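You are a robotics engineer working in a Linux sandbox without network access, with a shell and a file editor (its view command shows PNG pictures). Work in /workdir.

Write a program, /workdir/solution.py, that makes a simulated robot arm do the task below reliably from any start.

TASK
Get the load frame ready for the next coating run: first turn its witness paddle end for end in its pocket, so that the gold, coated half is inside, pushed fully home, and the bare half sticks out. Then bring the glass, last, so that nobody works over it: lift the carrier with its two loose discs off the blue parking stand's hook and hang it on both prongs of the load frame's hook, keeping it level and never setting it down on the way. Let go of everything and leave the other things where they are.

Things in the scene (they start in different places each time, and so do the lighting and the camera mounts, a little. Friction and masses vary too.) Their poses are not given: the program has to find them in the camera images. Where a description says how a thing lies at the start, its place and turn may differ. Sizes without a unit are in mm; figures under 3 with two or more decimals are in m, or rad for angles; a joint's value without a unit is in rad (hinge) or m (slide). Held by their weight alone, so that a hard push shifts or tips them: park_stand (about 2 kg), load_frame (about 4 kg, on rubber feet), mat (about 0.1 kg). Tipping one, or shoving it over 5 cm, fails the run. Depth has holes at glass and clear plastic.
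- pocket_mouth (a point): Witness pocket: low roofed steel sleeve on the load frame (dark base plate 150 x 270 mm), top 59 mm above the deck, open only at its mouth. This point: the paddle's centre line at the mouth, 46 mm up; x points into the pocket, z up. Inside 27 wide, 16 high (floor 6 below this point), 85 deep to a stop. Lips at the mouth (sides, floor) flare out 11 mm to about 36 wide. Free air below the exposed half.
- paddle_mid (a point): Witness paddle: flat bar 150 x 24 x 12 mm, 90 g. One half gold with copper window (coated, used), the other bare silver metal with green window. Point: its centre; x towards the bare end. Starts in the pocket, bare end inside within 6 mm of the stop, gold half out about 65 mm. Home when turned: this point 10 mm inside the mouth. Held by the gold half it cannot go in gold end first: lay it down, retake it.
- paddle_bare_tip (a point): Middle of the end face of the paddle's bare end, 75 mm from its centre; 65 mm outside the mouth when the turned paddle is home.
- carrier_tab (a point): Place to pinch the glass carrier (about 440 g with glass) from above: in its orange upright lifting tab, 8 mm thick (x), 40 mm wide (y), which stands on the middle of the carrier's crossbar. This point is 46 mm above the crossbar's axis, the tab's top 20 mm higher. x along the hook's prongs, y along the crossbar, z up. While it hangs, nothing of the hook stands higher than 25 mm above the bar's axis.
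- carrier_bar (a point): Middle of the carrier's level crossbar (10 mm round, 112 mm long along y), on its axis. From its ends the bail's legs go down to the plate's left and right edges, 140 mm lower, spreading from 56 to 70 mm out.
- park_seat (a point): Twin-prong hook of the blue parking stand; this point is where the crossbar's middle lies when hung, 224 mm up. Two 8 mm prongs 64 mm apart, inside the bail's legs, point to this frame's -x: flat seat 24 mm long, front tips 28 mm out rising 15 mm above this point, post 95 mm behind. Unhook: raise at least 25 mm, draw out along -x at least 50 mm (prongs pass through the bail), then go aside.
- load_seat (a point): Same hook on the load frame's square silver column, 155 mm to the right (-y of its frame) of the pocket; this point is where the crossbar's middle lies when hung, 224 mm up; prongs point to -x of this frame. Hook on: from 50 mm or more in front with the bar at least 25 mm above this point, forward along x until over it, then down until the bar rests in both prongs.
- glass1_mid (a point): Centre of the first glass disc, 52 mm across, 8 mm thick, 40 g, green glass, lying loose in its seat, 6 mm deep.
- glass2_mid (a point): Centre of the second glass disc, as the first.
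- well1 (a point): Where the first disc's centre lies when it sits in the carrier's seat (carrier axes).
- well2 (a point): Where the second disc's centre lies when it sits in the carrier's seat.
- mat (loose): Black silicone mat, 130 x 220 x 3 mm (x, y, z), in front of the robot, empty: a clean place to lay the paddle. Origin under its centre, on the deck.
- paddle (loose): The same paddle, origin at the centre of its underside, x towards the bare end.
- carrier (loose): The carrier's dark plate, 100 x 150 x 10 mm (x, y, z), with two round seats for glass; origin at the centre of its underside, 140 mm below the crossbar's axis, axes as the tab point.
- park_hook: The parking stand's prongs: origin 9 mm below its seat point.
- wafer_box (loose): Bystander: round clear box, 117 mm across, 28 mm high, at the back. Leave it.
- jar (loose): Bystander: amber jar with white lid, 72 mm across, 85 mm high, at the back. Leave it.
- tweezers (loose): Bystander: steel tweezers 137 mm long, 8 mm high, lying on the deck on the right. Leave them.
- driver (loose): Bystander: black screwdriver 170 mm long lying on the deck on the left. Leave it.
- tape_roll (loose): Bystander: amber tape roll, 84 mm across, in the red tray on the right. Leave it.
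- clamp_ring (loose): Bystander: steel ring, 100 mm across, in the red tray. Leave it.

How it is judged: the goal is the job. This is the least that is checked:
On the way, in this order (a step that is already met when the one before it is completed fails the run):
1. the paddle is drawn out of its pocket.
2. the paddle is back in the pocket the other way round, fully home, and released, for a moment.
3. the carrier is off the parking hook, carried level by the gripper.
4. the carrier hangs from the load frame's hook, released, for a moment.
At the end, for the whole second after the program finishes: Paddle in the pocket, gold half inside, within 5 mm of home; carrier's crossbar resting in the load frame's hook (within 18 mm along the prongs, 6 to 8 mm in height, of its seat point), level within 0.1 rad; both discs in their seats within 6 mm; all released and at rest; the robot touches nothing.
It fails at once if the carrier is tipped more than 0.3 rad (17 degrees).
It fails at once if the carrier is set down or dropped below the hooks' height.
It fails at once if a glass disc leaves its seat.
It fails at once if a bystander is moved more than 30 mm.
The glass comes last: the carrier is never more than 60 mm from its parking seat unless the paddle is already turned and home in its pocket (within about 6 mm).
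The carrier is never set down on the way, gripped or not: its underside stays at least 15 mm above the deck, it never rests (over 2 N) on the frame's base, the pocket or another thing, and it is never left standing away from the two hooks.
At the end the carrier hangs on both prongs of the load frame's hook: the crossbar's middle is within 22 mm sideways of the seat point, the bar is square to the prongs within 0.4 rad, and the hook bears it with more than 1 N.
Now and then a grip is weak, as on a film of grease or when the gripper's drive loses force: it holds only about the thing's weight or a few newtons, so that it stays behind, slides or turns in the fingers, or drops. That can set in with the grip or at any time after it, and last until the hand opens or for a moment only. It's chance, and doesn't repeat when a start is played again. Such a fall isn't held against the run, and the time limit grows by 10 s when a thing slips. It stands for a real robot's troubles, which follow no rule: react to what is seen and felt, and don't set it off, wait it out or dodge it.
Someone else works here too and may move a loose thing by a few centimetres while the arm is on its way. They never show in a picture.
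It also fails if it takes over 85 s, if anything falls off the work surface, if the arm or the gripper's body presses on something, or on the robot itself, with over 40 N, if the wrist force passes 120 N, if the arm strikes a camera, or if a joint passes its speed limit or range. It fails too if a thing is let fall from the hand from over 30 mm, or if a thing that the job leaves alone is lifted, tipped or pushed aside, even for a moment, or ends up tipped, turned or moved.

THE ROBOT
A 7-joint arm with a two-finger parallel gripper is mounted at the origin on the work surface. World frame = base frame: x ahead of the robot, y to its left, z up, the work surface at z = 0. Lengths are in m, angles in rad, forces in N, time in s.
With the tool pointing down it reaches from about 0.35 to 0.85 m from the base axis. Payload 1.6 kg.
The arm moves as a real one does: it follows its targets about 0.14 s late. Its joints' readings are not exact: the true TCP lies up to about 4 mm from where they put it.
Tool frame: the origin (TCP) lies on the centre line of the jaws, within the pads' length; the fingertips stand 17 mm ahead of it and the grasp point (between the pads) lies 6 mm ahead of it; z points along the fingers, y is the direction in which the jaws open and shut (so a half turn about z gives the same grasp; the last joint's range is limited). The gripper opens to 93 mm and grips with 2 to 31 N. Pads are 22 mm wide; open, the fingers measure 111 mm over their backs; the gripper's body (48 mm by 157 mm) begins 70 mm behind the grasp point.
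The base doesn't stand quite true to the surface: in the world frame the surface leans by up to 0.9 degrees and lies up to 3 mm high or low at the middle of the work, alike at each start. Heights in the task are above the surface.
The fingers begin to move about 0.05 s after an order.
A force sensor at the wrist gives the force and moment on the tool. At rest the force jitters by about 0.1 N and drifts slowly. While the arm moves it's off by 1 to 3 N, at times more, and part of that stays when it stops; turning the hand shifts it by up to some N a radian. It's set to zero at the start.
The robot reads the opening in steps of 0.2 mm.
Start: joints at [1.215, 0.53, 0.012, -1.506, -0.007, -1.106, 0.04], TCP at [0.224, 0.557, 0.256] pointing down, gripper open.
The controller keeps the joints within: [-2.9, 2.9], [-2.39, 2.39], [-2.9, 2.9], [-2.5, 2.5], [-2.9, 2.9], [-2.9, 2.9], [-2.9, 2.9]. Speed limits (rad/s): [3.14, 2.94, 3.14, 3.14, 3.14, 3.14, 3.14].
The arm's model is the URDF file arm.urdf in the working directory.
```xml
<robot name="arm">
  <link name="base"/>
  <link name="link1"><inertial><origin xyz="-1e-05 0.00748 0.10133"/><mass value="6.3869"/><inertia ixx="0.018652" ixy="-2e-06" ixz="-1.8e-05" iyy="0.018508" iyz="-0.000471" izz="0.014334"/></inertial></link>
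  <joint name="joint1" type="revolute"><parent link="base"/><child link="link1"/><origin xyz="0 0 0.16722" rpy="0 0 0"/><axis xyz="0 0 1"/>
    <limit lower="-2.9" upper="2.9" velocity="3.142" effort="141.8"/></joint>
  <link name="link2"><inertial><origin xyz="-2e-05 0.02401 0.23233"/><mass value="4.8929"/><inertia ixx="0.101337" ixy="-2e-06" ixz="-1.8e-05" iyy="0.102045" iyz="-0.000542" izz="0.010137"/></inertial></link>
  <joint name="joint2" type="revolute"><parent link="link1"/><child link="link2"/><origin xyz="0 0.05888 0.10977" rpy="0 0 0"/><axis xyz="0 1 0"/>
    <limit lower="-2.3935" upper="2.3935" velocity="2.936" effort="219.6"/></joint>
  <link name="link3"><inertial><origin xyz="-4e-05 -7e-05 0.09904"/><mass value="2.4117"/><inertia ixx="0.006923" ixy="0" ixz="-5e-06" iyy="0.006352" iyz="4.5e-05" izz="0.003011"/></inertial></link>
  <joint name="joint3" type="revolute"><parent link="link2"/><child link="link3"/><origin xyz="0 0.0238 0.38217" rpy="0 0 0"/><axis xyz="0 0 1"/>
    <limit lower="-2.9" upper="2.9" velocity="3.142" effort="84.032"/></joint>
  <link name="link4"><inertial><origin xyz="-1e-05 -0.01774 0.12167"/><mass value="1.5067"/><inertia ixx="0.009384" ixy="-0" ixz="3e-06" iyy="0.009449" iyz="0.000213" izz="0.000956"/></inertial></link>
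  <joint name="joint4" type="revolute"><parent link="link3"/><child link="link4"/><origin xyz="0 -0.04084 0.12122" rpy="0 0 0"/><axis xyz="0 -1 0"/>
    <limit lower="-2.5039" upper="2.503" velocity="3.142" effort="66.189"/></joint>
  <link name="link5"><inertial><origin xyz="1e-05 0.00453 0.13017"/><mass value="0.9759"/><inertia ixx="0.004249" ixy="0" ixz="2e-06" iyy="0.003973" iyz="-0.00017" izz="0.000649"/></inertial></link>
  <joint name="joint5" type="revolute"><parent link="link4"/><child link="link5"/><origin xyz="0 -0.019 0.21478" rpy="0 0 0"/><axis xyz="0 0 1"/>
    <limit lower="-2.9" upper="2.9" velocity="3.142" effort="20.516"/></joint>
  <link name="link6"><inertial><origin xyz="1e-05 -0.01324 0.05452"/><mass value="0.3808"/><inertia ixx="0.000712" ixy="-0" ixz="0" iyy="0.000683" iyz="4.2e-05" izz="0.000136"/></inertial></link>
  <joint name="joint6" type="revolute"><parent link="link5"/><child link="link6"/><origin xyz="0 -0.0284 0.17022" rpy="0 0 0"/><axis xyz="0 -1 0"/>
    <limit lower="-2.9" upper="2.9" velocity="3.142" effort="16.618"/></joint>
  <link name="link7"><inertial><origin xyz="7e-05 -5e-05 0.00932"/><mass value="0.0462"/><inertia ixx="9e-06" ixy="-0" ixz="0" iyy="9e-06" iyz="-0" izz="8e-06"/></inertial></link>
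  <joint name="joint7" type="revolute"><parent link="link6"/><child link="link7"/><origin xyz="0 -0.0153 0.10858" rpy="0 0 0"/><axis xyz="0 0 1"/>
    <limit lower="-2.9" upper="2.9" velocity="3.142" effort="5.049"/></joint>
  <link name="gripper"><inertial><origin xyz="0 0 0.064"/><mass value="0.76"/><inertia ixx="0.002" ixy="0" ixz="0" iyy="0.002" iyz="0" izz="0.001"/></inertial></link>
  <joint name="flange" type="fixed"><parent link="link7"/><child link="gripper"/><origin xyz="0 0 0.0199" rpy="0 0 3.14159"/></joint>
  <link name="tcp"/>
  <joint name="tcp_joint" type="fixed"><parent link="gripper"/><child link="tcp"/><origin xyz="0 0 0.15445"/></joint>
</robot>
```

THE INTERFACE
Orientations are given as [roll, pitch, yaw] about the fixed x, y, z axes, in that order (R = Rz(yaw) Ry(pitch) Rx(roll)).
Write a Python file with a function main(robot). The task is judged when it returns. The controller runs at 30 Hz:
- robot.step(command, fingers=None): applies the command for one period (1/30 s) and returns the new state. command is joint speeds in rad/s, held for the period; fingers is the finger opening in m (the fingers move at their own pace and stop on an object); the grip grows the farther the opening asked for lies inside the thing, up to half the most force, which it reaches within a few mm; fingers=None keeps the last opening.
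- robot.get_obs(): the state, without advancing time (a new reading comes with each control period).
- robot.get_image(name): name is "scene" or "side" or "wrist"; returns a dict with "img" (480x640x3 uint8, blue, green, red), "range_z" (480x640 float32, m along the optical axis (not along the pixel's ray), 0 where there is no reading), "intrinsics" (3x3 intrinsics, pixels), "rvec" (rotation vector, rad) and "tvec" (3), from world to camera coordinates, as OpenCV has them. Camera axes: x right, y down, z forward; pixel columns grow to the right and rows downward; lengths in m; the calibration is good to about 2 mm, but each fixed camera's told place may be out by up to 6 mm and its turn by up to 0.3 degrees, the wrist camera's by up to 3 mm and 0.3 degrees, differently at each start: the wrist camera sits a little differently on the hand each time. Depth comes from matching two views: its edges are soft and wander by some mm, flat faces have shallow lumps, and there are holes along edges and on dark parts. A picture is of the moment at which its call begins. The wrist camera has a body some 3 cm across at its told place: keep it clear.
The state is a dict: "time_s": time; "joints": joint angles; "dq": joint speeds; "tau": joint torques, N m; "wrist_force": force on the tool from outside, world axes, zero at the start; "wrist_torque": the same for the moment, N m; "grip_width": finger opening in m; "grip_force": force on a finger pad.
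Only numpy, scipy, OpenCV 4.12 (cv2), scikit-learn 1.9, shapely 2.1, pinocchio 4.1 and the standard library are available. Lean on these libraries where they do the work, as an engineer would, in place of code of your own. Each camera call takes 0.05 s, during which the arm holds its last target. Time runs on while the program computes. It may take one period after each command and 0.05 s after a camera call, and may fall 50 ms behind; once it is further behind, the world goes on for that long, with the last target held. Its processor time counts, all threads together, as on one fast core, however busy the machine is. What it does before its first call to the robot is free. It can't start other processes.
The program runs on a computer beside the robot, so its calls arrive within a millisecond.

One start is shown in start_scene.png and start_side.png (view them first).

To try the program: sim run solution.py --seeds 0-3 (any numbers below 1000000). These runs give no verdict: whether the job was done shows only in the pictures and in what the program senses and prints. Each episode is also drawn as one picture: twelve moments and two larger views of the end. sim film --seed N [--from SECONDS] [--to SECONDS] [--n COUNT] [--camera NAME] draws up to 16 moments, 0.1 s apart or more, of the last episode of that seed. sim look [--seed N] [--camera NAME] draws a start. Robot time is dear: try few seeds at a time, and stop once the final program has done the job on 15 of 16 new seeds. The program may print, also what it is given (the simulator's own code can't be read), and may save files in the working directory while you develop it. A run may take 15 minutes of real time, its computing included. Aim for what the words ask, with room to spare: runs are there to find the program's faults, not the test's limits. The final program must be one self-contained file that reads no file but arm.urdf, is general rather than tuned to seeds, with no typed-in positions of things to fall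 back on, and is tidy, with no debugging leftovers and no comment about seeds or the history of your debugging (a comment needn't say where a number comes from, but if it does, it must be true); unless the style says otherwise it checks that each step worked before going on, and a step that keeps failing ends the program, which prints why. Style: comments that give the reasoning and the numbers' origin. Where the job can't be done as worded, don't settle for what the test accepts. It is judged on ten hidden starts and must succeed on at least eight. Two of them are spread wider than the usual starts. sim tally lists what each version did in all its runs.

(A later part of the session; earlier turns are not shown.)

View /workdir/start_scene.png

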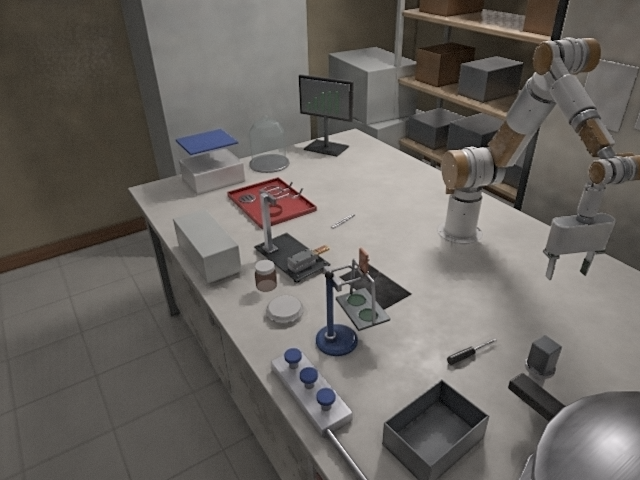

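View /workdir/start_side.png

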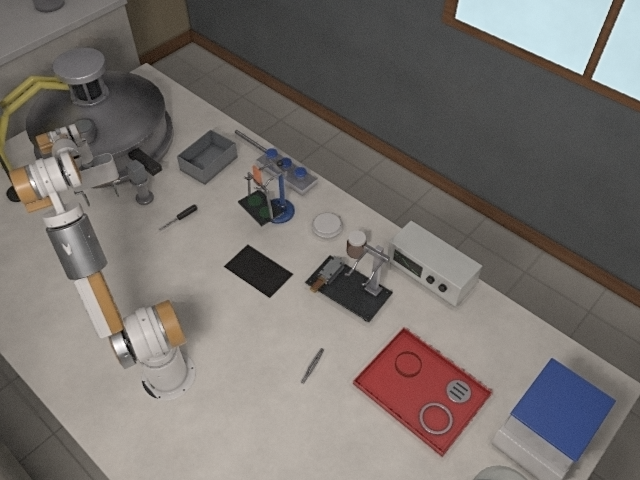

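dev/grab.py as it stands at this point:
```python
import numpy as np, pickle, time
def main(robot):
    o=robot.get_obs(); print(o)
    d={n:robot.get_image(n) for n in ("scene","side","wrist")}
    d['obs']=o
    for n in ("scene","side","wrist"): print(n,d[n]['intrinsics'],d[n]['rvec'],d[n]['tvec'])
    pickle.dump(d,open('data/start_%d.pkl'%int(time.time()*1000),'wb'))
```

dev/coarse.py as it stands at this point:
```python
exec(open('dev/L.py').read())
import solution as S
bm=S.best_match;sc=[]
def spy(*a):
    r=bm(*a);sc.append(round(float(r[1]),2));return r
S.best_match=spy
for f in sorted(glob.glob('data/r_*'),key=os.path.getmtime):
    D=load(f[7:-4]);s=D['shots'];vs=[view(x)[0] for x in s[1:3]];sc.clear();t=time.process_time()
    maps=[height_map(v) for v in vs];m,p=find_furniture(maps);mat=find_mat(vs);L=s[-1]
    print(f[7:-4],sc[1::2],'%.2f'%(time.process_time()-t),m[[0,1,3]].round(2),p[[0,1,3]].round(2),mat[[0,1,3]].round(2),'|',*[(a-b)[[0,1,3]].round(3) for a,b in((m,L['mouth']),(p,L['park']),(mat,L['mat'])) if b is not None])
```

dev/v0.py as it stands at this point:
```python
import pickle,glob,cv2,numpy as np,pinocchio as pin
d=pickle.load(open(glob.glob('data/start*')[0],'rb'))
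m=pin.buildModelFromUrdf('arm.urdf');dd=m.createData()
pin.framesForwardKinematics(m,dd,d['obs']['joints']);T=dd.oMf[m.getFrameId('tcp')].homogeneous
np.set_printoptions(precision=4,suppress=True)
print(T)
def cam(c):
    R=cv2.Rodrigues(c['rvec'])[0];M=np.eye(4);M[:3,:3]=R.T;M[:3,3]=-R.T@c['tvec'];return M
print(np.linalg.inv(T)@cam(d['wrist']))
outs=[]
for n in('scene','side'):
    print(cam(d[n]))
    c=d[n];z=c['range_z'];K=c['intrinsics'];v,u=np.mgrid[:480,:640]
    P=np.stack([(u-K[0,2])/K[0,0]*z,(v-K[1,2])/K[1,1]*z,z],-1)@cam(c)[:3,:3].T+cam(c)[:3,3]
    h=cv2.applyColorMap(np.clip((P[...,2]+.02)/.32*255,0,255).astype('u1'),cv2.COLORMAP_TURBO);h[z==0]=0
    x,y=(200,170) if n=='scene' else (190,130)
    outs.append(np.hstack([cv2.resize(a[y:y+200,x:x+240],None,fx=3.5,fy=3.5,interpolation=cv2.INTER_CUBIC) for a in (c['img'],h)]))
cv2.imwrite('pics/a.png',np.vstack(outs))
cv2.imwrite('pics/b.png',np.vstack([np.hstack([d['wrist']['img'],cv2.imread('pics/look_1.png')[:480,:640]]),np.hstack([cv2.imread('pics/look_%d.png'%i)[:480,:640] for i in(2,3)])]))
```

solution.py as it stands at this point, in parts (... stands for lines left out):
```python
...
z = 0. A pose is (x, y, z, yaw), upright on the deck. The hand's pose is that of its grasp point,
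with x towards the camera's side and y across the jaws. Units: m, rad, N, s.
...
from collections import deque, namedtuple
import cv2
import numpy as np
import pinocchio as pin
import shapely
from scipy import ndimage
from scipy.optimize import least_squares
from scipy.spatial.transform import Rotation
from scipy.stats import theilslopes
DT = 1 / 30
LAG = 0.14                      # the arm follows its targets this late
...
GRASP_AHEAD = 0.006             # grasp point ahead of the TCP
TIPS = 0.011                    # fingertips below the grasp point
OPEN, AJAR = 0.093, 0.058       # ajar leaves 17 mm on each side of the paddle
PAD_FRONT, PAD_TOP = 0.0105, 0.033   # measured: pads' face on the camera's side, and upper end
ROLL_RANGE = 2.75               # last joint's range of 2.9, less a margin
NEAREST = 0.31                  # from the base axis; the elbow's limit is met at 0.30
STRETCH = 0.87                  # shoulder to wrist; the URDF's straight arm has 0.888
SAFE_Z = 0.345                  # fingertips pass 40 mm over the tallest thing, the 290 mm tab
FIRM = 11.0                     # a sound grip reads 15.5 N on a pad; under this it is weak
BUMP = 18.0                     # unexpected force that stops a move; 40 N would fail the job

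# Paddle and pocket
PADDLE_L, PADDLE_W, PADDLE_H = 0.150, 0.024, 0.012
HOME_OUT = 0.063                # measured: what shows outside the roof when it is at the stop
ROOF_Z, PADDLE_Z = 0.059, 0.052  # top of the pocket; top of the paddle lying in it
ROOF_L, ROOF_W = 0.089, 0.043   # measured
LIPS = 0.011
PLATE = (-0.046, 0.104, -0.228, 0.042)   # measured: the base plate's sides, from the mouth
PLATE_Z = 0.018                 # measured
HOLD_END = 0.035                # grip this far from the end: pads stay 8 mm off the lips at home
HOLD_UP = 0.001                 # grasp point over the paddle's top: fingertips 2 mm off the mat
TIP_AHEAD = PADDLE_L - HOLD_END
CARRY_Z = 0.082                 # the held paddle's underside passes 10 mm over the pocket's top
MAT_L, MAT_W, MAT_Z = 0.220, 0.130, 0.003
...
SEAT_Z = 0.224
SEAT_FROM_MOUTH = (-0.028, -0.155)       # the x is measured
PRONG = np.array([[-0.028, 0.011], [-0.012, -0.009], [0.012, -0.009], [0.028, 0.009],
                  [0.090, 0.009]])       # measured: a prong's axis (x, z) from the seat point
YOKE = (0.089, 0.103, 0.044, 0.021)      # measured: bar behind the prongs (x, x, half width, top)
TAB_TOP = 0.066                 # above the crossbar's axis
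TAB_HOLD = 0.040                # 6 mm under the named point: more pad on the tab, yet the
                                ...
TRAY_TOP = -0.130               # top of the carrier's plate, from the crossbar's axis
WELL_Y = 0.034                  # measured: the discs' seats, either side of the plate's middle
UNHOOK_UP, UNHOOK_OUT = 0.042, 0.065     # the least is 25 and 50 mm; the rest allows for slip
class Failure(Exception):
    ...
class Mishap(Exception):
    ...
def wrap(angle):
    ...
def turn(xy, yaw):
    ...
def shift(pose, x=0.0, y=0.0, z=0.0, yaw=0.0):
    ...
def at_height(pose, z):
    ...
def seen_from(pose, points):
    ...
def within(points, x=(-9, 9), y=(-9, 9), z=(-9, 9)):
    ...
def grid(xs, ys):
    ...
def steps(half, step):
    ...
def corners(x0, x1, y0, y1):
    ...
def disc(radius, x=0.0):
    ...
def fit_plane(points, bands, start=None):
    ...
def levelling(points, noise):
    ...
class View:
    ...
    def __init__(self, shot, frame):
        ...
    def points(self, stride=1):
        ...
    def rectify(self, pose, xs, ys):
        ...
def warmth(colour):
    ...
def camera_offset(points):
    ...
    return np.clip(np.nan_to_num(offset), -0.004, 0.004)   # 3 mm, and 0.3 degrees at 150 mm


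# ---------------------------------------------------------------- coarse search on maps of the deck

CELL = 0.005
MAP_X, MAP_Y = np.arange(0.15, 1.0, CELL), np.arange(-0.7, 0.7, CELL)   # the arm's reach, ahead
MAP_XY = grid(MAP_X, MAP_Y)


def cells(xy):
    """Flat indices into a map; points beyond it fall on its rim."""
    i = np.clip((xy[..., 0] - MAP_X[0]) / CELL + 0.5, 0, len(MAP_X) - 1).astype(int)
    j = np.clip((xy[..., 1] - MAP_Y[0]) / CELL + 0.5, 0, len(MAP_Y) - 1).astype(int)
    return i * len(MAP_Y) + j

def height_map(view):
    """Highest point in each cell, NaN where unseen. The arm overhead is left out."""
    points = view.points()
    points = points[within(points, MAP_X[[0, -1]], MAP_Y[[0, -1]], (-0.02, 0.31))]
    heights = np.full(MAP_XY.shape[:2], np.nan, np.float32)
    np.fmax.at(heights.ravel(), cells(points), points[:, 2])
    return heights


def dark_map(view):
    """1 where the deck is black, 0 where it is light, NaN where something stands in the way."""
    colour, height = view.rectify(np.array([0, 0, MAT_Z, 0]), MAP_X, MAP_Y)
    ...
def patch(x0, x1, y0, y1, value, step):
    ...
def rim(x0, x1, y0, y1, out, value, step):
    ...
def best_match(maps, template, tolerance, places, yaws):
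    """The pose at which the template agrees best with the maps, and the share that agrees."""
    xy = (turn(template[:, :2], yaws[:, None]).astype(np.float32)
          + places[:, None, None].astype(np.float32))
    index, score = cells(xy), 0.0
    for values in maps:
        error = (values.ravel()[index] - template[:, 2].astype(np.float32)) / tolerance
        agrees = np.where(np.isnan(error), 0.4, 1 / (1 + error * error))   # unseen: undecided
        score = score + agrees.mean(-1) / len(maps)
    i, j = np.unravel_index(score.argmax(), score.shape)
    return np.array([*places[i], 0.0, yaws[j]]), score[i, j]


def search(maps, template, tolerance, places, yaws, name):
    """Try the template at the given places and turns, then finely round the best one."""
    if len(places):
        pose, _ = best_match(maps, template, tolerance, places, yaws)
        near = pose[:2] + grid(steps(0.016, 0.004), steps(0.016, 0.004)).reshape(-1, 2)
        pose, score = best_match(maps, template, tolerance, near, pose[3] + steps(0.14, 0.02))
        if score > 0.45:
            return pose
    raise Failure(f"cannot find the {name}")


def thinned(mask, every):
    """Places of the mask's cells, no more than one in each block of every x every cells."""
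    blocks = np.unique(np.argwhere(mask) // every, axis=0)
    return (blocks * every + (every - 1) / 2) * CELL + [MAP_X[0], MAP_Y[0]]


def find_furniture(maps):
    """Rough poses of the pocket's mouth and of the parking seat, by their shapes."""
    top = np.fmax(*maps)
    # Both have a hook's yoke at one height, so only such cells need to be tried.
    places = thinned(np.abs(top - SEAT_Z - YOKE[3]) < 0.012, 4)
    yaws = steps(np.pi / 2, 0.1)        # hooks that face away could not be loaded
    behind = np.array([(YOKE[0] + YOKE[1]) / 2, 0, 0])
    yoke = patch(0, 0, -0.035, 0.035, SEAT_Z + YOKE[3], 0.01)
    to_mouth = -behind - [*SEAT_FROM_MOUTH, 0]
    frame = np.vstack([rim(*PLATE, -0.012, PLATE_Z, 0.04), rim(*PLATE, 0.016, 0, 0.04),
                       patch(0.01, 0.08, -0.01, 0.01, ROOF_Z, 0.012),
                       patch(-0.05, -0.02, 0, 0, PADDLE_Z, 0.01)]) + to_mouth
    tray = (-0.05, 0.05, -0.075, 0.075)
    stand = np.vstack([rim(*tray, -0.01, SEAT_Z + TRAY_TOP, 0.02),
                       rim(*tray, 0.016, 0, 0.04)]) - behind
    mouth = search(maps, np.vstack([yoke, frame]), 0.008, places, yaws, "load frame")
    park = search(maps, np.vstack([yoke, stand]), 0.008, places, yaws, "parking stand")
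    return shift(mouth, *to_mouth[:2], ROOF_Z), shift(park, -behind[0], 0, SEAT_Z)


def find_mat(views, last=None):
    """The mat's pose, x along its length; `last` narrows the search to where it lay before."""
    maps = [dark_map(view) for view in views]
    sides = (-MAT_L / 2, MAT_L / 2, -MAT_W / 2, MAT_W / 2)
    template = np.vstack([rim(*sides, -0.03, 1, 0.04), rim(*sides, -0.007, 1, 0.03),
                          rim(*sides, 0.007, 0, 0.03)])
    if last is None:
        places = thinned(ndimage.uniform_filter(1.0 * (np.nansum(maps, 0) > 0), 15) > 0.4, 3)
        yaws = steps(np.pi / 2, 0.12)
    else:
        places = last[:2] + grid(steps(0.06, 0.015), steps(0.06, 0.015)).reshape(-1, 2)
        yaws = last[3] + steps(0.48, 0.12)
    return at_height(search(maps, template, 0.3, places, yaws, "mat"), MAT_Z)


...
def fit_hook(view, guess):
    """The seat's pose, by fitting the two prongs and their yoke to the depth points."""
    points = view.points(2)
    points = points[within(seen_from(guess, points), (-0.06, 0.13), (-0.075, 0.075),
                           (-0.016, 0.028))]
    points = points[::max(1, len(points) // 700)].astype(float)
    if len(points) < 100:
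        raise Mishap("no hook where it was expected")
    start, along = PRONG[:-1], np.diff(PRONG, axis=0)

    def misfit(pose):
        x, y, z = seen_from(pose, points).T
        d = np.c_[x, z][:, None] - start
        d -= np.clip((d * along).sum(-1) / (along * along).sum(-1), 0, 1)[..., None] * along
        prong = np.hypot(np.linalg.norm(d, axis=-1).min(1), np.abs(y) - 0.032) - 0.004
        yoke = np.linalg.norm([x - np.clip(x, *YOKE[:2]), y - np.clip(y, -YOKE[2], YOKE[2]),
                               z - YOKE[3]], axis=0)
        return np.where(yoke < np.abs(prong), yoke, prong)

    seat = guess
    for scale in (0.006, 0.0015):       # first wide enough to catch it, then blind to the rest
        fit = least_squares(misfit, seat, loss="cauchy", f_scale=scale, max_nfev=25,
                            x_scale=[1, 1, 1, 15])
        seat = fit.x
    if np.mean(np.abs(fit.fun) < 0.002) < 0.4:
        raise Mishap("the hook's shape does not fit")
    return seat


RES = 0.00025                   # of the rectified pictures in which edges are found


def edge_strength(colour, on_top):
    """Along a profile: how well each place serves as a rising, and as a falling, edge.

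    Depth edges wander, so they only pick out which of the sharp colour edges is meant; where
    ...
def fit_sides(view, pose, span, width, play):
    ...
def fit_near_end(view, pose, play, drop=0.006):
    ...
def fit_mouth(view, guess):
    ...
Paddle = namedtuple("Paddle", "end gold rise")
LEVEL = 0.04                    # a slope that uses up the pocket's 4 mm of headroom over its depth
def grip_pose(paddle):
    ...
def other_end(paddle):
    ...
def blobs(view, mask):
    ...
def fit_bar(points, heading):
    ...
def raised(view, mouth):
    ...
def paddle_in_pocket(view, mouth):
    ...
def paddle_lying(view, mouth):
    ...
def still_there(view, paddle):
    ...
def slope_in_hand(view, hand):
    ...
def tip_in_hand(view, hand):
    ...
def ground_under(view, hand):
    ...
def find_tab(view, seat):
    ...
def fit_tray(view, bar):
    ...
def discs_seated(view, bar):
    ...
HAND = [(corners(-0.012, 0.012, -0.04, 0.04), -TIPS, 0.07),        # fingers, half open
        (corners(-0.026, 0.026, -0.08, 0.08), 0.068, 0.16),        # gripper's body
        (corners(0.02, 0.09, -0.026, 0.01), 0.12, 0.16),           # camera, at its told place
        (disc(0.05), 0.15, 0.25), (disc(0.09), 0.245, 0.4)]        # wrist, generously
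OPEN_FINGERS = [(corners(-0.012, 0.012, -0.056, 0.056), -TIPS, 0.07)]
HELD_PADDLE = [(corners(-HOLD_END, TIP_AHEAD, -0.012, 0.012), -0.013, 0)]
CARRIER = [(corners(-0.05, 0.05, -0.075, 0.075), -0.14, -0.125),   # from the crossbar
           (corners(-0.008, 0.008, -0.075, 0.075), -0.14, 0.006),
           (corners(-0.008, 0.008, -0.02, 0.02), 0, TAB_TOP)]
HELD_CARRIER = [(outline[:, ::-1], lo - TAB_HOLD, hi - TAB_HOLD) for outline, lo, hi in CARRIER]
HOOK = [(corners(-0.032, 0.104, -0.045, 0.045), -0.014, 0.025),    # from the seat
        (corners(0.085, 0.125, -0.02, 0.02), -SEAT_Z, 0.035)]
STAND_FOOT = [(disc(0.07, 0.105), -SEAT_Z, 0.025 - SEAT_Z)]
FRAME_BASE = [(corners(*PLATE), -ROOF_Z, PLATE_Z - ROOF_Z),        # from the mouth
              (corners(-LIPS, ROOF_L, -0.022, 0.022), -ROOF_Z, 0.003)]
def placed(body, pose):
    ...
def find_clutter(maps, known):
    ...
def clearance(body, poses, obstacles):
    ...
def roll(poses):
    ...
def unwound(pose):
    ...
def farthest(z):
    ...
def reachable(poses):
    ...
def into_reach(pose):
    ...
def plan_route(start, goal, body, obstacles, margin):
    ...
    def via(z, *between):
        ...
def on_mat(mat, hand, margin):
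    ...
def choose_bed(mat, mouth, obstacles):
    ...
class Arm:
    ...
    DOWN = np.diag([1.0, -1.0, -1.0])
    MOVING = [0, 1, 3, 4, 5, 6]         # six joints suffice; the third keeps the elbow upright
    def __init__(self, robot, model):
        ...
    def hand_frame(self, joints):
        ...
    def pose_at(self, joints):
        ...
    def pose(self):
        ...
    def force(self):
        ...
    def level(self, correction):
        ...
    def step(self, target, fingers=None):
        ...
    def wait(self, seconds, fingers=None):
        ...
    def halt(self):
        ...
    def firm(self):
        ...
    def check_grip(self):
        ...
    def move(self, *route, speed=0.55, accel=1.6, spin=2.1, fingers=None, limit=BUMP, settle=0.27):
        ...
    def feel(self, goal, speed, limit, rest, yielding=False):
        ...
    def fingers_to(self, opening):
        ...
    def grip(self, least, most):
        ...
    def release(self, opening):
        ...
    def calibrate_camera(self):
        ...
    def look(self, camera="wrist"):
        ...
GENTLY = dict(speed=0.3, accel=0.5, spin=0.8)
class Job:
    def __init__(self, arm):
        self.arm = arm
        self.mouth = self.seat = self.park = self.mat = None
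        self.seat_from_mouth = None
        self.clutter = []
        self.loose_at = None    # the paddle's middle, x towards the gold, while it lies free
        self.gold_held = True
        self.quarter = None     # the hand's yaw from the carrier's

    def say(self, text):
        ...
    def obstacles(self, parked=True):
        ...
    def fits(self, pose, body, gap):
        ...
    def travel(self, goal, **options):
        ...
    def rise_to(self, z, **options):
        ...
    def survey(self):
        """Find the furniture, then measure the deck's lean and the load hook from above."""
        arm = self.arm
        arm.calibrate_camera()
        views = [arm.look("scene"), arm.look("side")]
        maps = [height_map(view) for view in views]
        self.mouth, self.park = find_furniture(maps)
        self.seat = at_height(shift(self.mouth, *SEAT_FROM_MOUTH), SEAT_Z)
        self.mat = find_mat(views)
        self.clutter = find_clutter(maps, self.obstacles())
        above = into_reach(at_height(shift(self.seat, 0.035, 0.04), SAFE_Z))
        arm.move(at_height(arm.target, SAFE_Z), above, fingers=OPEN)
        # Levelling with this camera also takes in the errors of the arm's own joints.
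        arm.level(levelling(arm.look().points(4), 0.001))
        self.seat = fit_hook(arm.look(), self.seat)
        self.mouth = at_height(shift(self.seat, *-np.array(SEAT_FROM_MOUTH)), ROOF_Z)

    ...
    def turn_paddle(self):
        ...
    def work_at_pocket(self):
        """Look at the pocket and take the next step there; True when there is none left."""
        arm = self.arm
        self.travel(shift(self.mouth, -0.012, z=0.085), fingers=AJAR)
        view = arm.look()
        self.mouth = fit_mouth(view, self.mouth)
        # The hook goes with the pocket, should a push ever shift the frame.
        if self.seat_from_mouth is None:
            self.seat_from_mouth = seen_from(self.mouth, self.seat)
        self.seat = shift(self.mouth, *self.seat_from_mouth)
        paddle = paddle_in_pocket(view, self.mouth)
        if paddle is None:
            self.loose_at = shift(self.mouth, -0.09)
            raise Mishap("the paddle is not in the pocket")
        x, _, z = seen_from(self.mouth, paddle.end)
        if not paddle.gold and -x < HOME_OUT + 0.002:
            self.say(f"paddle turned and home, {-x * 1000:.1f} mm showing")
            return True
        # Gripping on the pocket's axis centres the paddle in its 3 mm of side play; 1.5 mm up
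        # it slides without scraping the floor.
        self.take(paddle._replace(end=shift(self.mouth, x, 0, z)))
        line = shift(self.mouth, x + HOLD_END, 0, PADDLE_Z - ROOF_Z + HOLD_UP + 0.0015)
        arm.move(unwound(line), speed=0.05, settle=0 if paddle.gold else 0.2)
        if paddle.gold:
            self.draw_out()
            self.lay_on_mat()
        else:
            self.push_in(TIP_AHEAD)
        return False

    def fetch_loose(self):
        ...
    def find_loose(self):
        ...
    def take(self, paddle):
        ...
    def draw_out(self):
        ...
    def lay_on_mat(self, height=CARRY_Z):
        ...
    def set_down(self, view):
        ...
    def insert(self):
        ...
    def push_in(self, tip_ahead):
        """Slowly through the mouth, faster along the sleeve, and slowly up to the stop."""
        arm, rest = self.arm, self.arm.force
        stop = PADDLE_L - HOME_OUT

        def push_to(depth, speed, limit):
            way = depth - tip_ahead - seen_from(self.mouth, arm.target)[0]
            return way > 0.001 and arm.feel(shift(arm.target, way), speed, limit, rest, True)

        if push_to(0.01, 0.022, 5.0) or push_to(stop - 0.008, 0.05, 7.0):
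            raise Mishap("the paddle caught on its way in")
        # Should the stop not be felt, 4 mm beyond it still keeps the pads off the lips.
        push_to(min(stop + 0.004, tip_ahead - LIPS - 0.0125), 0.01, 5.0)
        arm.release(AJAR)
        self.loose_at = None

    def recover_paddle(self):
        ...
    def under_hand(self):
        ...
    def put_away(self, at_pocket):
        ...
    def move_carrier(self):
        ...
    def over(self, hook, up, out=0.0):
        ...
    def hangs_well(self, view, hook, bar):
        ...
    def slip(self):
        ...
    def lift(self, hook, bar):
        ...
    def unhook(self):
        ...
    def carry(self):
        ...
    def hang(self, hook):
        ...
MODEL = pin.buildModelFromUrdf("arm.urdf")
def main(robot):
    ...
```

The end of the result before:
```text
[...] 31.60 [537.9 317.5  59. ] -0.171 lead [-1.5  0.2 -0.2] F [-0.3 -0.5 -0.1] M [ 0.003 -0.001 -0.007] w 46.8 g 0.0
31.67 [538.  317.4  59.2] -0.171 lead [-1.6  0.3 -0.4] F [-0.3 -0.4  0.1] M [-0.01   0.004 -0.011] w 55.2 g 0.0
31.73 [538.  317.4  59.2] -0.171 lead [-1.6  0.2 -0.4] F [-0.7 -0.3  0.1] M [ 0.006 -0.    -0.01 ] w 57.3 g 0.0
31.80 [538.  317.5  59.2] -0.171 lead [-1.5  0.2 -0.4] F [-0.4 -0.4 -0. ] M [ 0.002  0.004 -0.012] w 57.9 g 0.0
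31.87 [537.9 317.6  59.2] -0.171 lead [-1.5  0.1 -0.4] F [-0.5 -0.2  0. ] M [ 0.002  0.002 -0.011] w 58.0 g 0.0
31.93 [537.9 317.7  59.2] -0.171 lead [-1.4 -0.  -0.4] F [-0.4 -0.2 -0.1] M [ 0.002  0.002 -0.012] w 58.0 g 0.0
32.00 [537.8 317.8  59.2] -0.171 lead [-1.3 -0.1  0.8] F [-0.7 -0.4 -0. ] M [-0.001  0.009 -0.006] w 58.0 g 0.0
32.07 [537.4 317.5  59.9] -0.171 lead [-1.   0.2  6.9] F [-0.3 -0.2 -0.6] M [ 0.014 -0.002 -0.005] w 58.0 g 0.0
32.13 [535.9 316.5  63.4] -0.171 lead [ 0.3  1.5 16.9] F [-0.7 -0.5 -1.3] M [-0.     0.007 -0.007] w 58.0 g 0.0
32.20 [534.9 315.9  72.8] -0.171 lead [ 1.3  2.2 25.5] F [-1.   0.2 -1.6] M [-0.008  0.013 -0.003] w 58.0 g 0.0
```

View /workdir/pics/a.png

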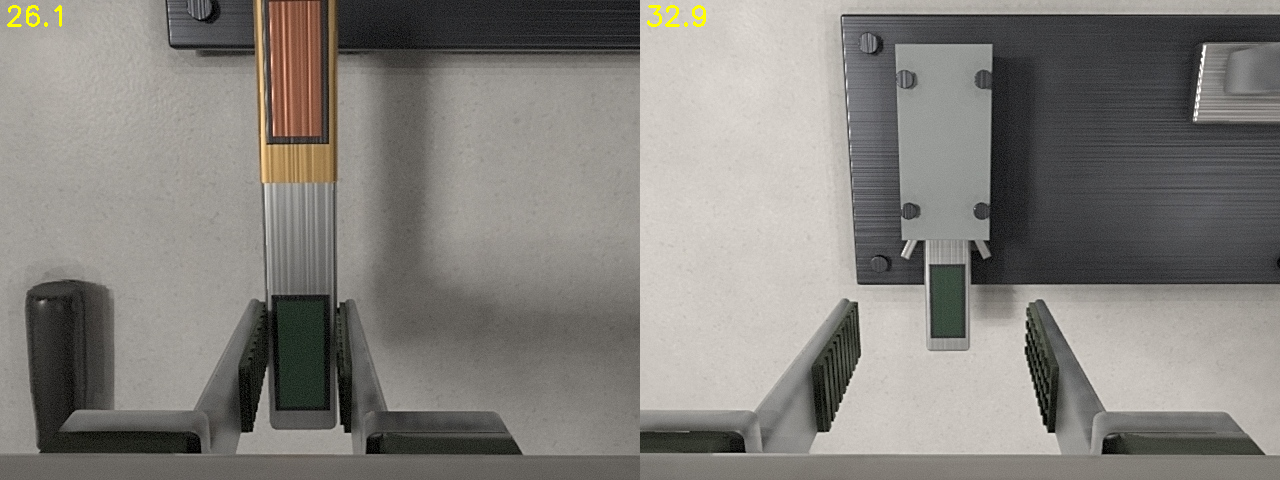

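```bash
cd /workdir; cat > dev/coarse2.py <<'E'
exec(open('dev/L.py').read())
rows=[]
def px(p): return ((np.asarray(p)[...,:2]-[MAP_X[0],MAP_Y[0]])/CELL+.5-[30,50])[...,::-1]*2.6
def up(a): return cv2.resize(a[30:135,50:230],None,fx=2.6,fy=2.6,interpolation=cv2.INTER_NEAREST)
for f in sorted(glob.glob('data/r_*'),key=os.path.getmtime)[-6:]:
    D=load(f[7:-4]);s=D['shots'];vs=[view(x)[0] for x in s[1:3]]
    maps=[height_map(v) for v in vs];m,p=find_furniture(maps);mat=find_mat(vs);r=[]
    for h in maps:
        im=cv2.applyColorMap((np.sqrt(np.clip(np.nan_to_num(h)+.005,0,.3)/.3)*255).astype('u1'),cv2.COLORMAP_TURBO);im[np.isnan(h)]=128;im=up(im)
        for o,_,_ in placed(FRAME_BASE,m)+placed(HOOK+CARRIER[:1]+STAND_FOOT,p): cv2.polylines(im,[px(o.exterior.coords).astype('i4')],1,(255,255,255))
        r.append(im)
    for v in vs:
        d=dark_map(v);im=up(cv2.cvtColor(np.where(np.isnan(d),128,255-255*d).astype('u1'),cv2.COLOR_GRAY2BGR))
        cv2.polylines(im,[px(turn(corners(-.11,.11,-.065,.065),mat[3])+mat[:2]).astype('i4')],1,(0,0,255));r.append(im)
    rows.append(np.hstack(r))
cv2.imwrite('pics/b.png',np.vstack(rows))
E
python3 dev/coarse2.py
```

View /workdir/pics/b.png

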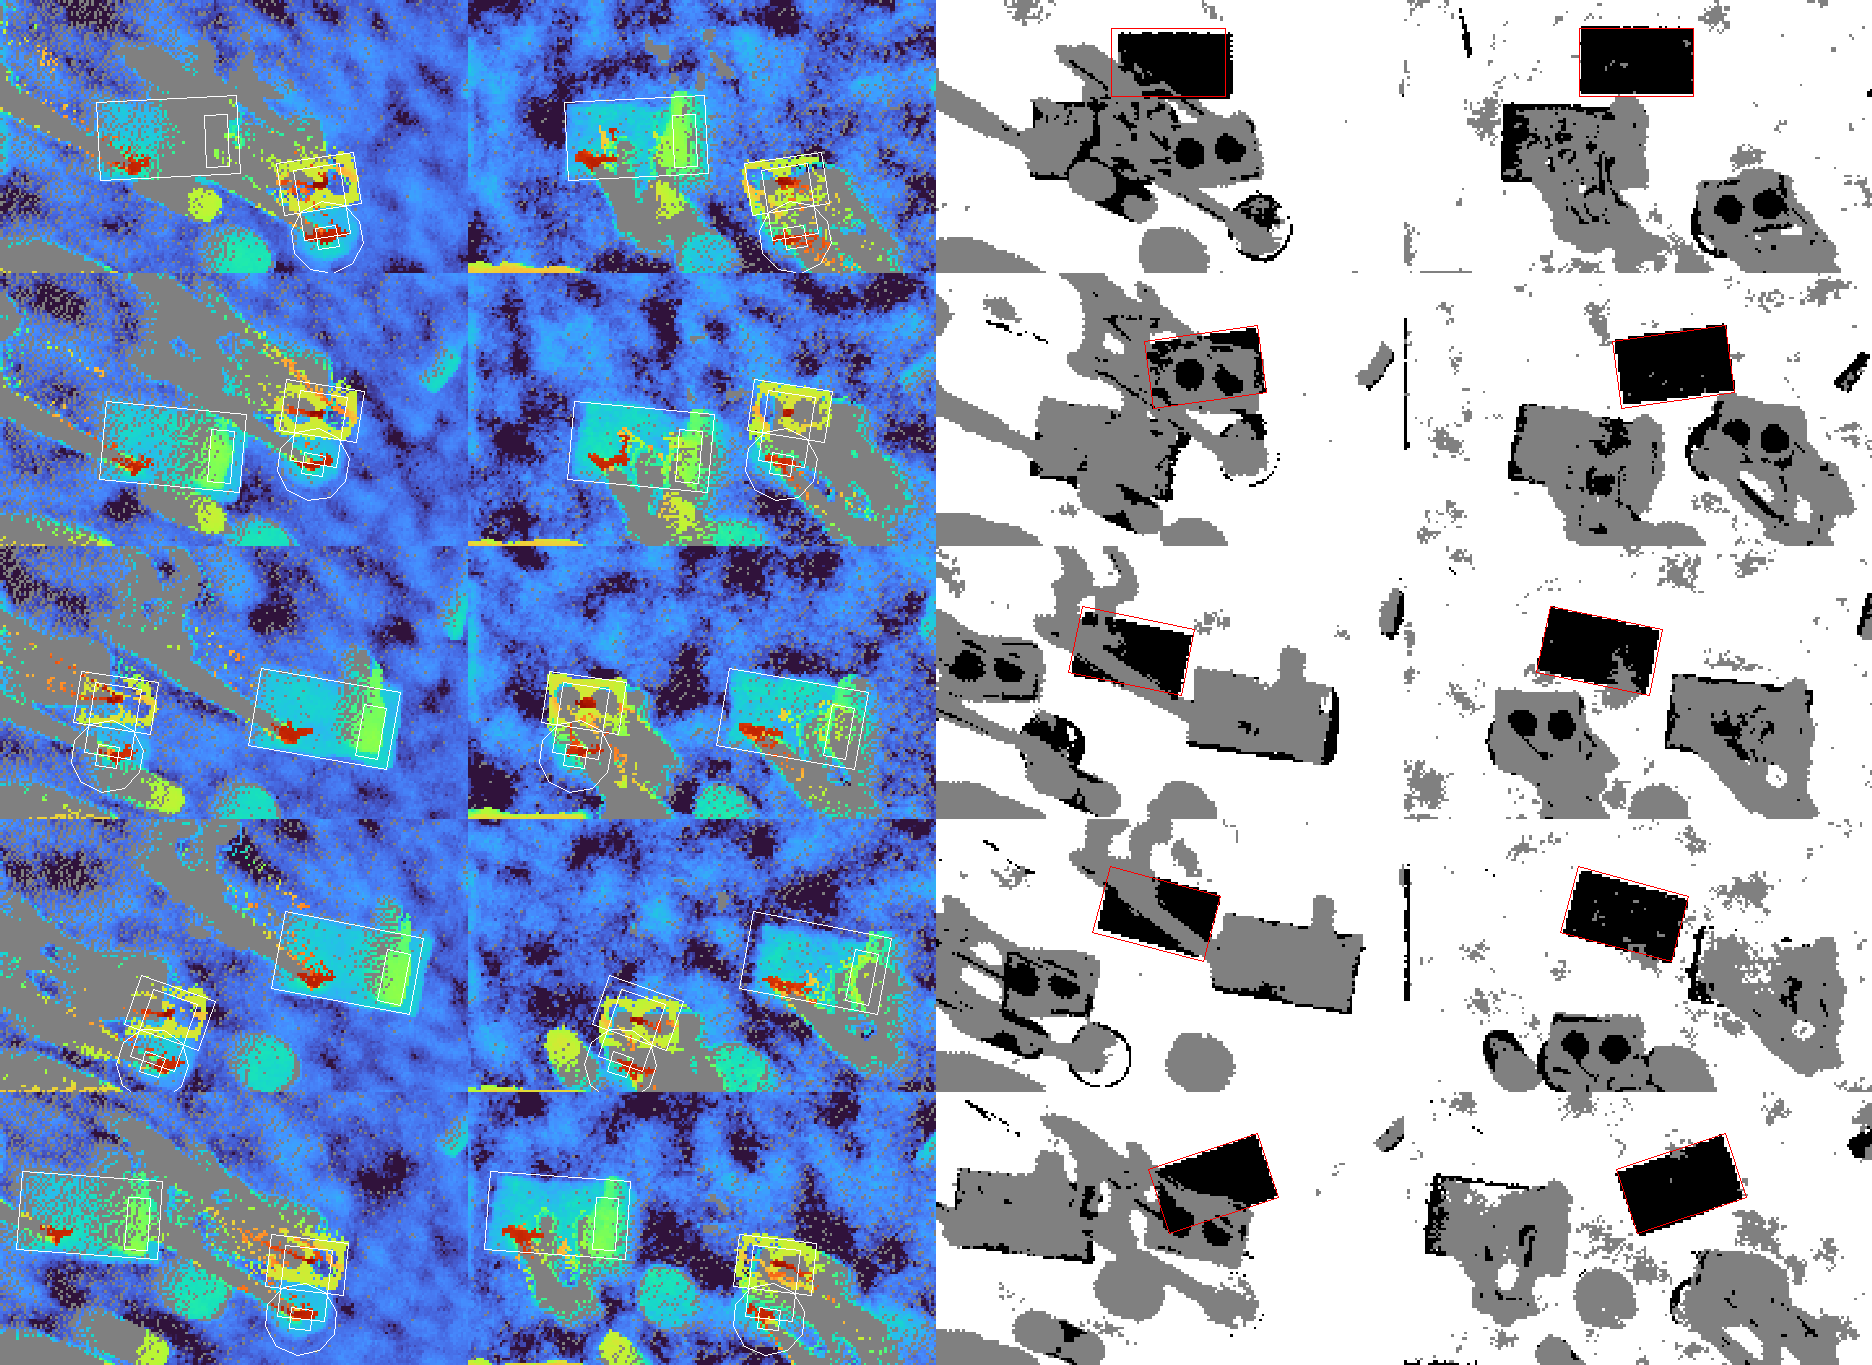

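```bash
cd /workdir; python3 - <<'E'
exec(open('dev/ed.py').read())
rep('''    np.fmax.at(heights.ravel(), cells(points), points[:, 2])
    return heights
''','''    np.fmax.at(heights.ravel(), cells(points), points[:, 2])
    # A slanting view from afar skips cells; they take the middle value of their neighbours.
    around = np.sort([np.roll(heights, by, (0, 1)) for by in ((0, 1), (0, -1), (1, 0), (-1, 0))], 0)
    seen = np.isfinite(around).sum(0)
    middle = np.take_along_axis(around, (seen // 2)[None], 0)[0]
    return np.where(np.isnan(heights) & (seen >= 2), middle, heights)
''')
between("def search(","def thinned",'''def search(maps, template, tolerance, places, yaws, name):
    """Try the template at the given places and turns, then finely round the best one."""
    if len(places):
        pose, score = best_match(maps, template, tolerance, places, yaws)
        for _ in range(2):
            near = pose[:2] + grid(steps(0.012, 0.004), steps(0.012, 0.004)).reshape(-1, 2)
            pose, score = best_match(maps, template, tolerance, near, pose[3] + steps(0.12, 0.02))
        if score > UNSEEN:
            return pose
    raise Failure(f"cannot find the {name}")


''')
rep("np.where(np.isnan(error), 0.4, 1 / (1 + error * error))   # unseen: undecided","np.where(np.isnan(error), UNSEEN, 1 / (1 + error * error))")
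rep("MAP_XY = grid(MAP_X, MAP_Y)\n","MAP_XY = grid(MAP_X, MAP_Y)\nUNSEEN = 0.4                    # a hidden cell's score, between disagreeing (0) and agreeing (1)\n")
between("    stand = np.vstack","def find_mat",'''    stand = np.vstack([rim(*tray, -0.007, SEAT_Z + TRAY_TOP, 0.012),
                       rim(*tray, -0.017, SEAT_Z + TRAY_TOP, 0.02), rim(*tray, 0.018, 0, 0.02),
                       patch(0, 0, -0.015, 0.015, SEAT_Z + TAB_TOP - 0.005, 0.005)]) - behind
    column = search(maps, np.vstack([yoke, frame]), 0.012, places, yaws, "load frame")
    places = places[np.linalg.norm(places - column[:2], axis=1) > 0.1]
    post = search(maps, np.vstack([yoke, stand]), 0.012, places, yaws, "parking stand")
    return shift(column, *to_mouth[:2], ROOF_Z), shift(post, -behind[0], 0, SEAT_Z)


''')
rep("np.abs(top - SEAT_Z - YOKE[3]) < 0.012, 4)","np.abs(top - SEAT_Z - YOKE[3]) < 0.018, 3)")
between('        above = into_reach(at_height(shift(self.seat, 0.035','        # Levelling with','''        above = into_reach(at_height(shift(self.park, 0.02), SAFE_Z))
        arm.move(at_height(arm.target, SAFE_Z), above, fingers=OPEN, settle=0.15)
        self.park = fit_hook(arm.look(), self.park)
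        arm.move(into_reach(at_height(shift(self.seat, 0.035, 0.04), SAFE_Z)))
''')
rep("then measure the deck's lean and the load hook from above","then measure both hooks and the deck's lean from above")
between("    points = view.points(2)\n    points = points[within(seen_from(guess","    start, along = PRONG",'''    points = view.points(2)
    points = points[within(seen_from(guess, points), (-0.06, 0.135), (-0.085, 0.085),
                           (-0.016, 0.03))]
    points = points[::max(1, len(points) // 500)].astype(float)
    if len(points) < 100:
        raise Mishap("no hook where it was expected")
''')
between("    seat = guess\n","RES = 0.00025",'''    for swing in (0, 0.25, -0.25):      # a rough guess knows the yoke's place better than its yaw
        seat = shift(shift(guess, YOKE[0], yaw=swing), -YOKE[0])
        for scale in (0.006, 0.0015):   # first wide enough to catch it, then blind to the rest
            fit = least_squares(misfit, seat, loss="cauchy", f_scale=scale, max_nfev=25,
                                x_scale=[1, 1, 1, 15])
            seat = fit.x
        # The other points belong to the post and, where one hangs, to the carrier.
        if np.mean(np.abs(fit.fun) < 0.002) > 0.5:
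            return seat
    raise Mishap("the hook's shape does not fit")


''')
rep("HOME_OUT = 0.063                # measured: what shows outside the roof when it is at the stop","HOME_OUT = 0.065                # length that sticks out when it is home")
rep('''        if not paddle.gold and -x < HOME_OUT + 0.002:
''','''        # The camera reads up to 2 mm short, so it is trusted alone only at the nominal length.
        if not paddle.gold and -x < HOME_OUT + 0.0025 * self.felt_stop:
''')
rep('''        # Should the stop not be felt, 4 mm beyond it still keeps the pads off the lips.
        push_to(min(stop + 0.004, tip_ahead - LIPS - 0.0125), 0.01, 5.0)
''','''        # Should the stop not be felt, the push ends with the pads (11 mm) still off the lips.
        self.felt_stop = push_to(tip_ahead - LIPS - 0.012, 0.01, 5.0)
''')
rep("        stop = PADDLE_L - HOME_OUT\n","")
rep("push_to(stop - 0.008, 0.05, 7.0)","push_to(PADDLE_L - HOME_OUT - 0.006, 0.05, 7.0)")
rep("        self.gold_held = True\n","        self.gold_held, self.felt_stop = True, False\n")
save()
E
rm data/start_*; sed -i '/print/d; s/; print(o)//' dev/grab.py; sed -i 's/^    d={n/    o=robot.get_obs()\n    d={n/' dev/grab.py; sim run dev/grab.py --seeds 100-115 | grep -c "ran"; cat > dev/coarse3.py <<'E'
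exec(open('dev/L.py').read())
import solution as S
bm=S.best_match;sc=[]
def spy(maps,t,tol,pl,y):
    r=bm(maps,t,tol,pl,y)
    if len(y)>20:
        far=pl[np.linalg.norm(pl-r[0][:2],axis=1)>.06];sc.append(round(float(bm(maps,t,tol,far,y)[1]),2) if len(far) else 0)
    else: sc.append(round(float(r[1]),2))
    return r
S.best_match=spy
def px(p): return ((np.asarray(p)[...,:2]-[MAP_X[0],MAP_Y[0]])/CELL+.5-[20,40])[...,::-1]*2.3
def up(a): return cv2.resize(a[20:150,40:240],None,fx=2.3,fy=2.3,interpolation=cv2.INTER_NEAREST)
ims=[]
for f in sorted(glob.glob('data/start_*')):
    d=pickle.load(open(f,'rb'));sc.clear()
    class R:
        def get_obs(_): return d['obs']
        def get_image(_,n): return d[n]
    a=Arm(R(),MODEL);a.calibrate_camera();J=Job(a);vs=[a.look('scene'),a.look('side')]
    maps=[height_map(v) for v in vs];J.mouth,J.park=m,p=find_furniture(maps);mat=find_mat(vs);J.seat=at_height(shift(m,*SEAT_FROM_MOUTH),SEAT_Z);J.clutter=find_clutter(maps,J.obstacles());bed=choose_bed(mat,m,J.obstacles())
    print((a.eye*1000).round(1),[(sc[i+2],sc[i]) for i in(0,3,6)],m[[0,1,3]].round(2),p[[0,1,3]].round(2),mat[[0,1,3]].round(2))
    h=np.fmax(*maps);im=cv2.applyColorMap((np.sqrt(np.clip(np.nan_to_num(h)+.005,0,.3)/.3)*255).astype('u1'),cv2.COLORMAP_TURBO);im[dark_map(vs[1])==1]//=4;im=up(im)
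    for o,_,_ in J.obstacles()+placed([(corners(-.11,.11,-.065,.065),0,0)],mat)+placed(HELD_PADDLE,bed): cv2.polylines(im,[px(o.exterior.coords).astype('i4')],1,(255,255,255))
    ims.append(im)
cv2.imwrite('pics/b.png',np.vstack([np.hstack(ims[i:i+4]) for i in range(0,16,4)]))
E
python3 dev/coarse3.py; python3 dev/coarse.py | cut -d'|' -f2
```

View /workdir/pics/b.png

```text
16
 [0.001 0.017 0.015] [-0.004  0.002  0.013] [ 0.005 -0.003  3.12 ]

 [ 0.002  0.003 -0.054] [-0.001  0.009 -0.029] [-0.003  0.008  0.04 ]
 [ 0.002 -0.001  0.   ] [-0.007  0.005 -0.015] [ 0.038 -0.053  1.56 ]
 [-0.001  0.002  0.036] [-0.007 -0.008  0.069] [ 0.    -0.003 -0.04 ]
Traceback (most recent call last):
  File "/workdir/dev/coarse3.py", line 20, in <module>
    maps=[height_map(v) for v in vs];J.mouth,J.park=m,p=find_furniture(maps);mat=find_mat(vs);J.seat=at_height(shift(m,*SEAT_FROM_MOUTH),SEAT_Z);J.clutter=find_clutter(maps,J.obstacles());bed=choose_bed(mat,m,J.obstacles())
                                                                                                                                                                                                ~~~~~~~~~~^^^^^^^^^^^^^^^^^^^^^
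  File "/workdir/solution.py", line 697, in choose_bed
    raise Failure("there is no room for the hand over the mat")
solution.Failure: there is no room for the hand over the mat
```

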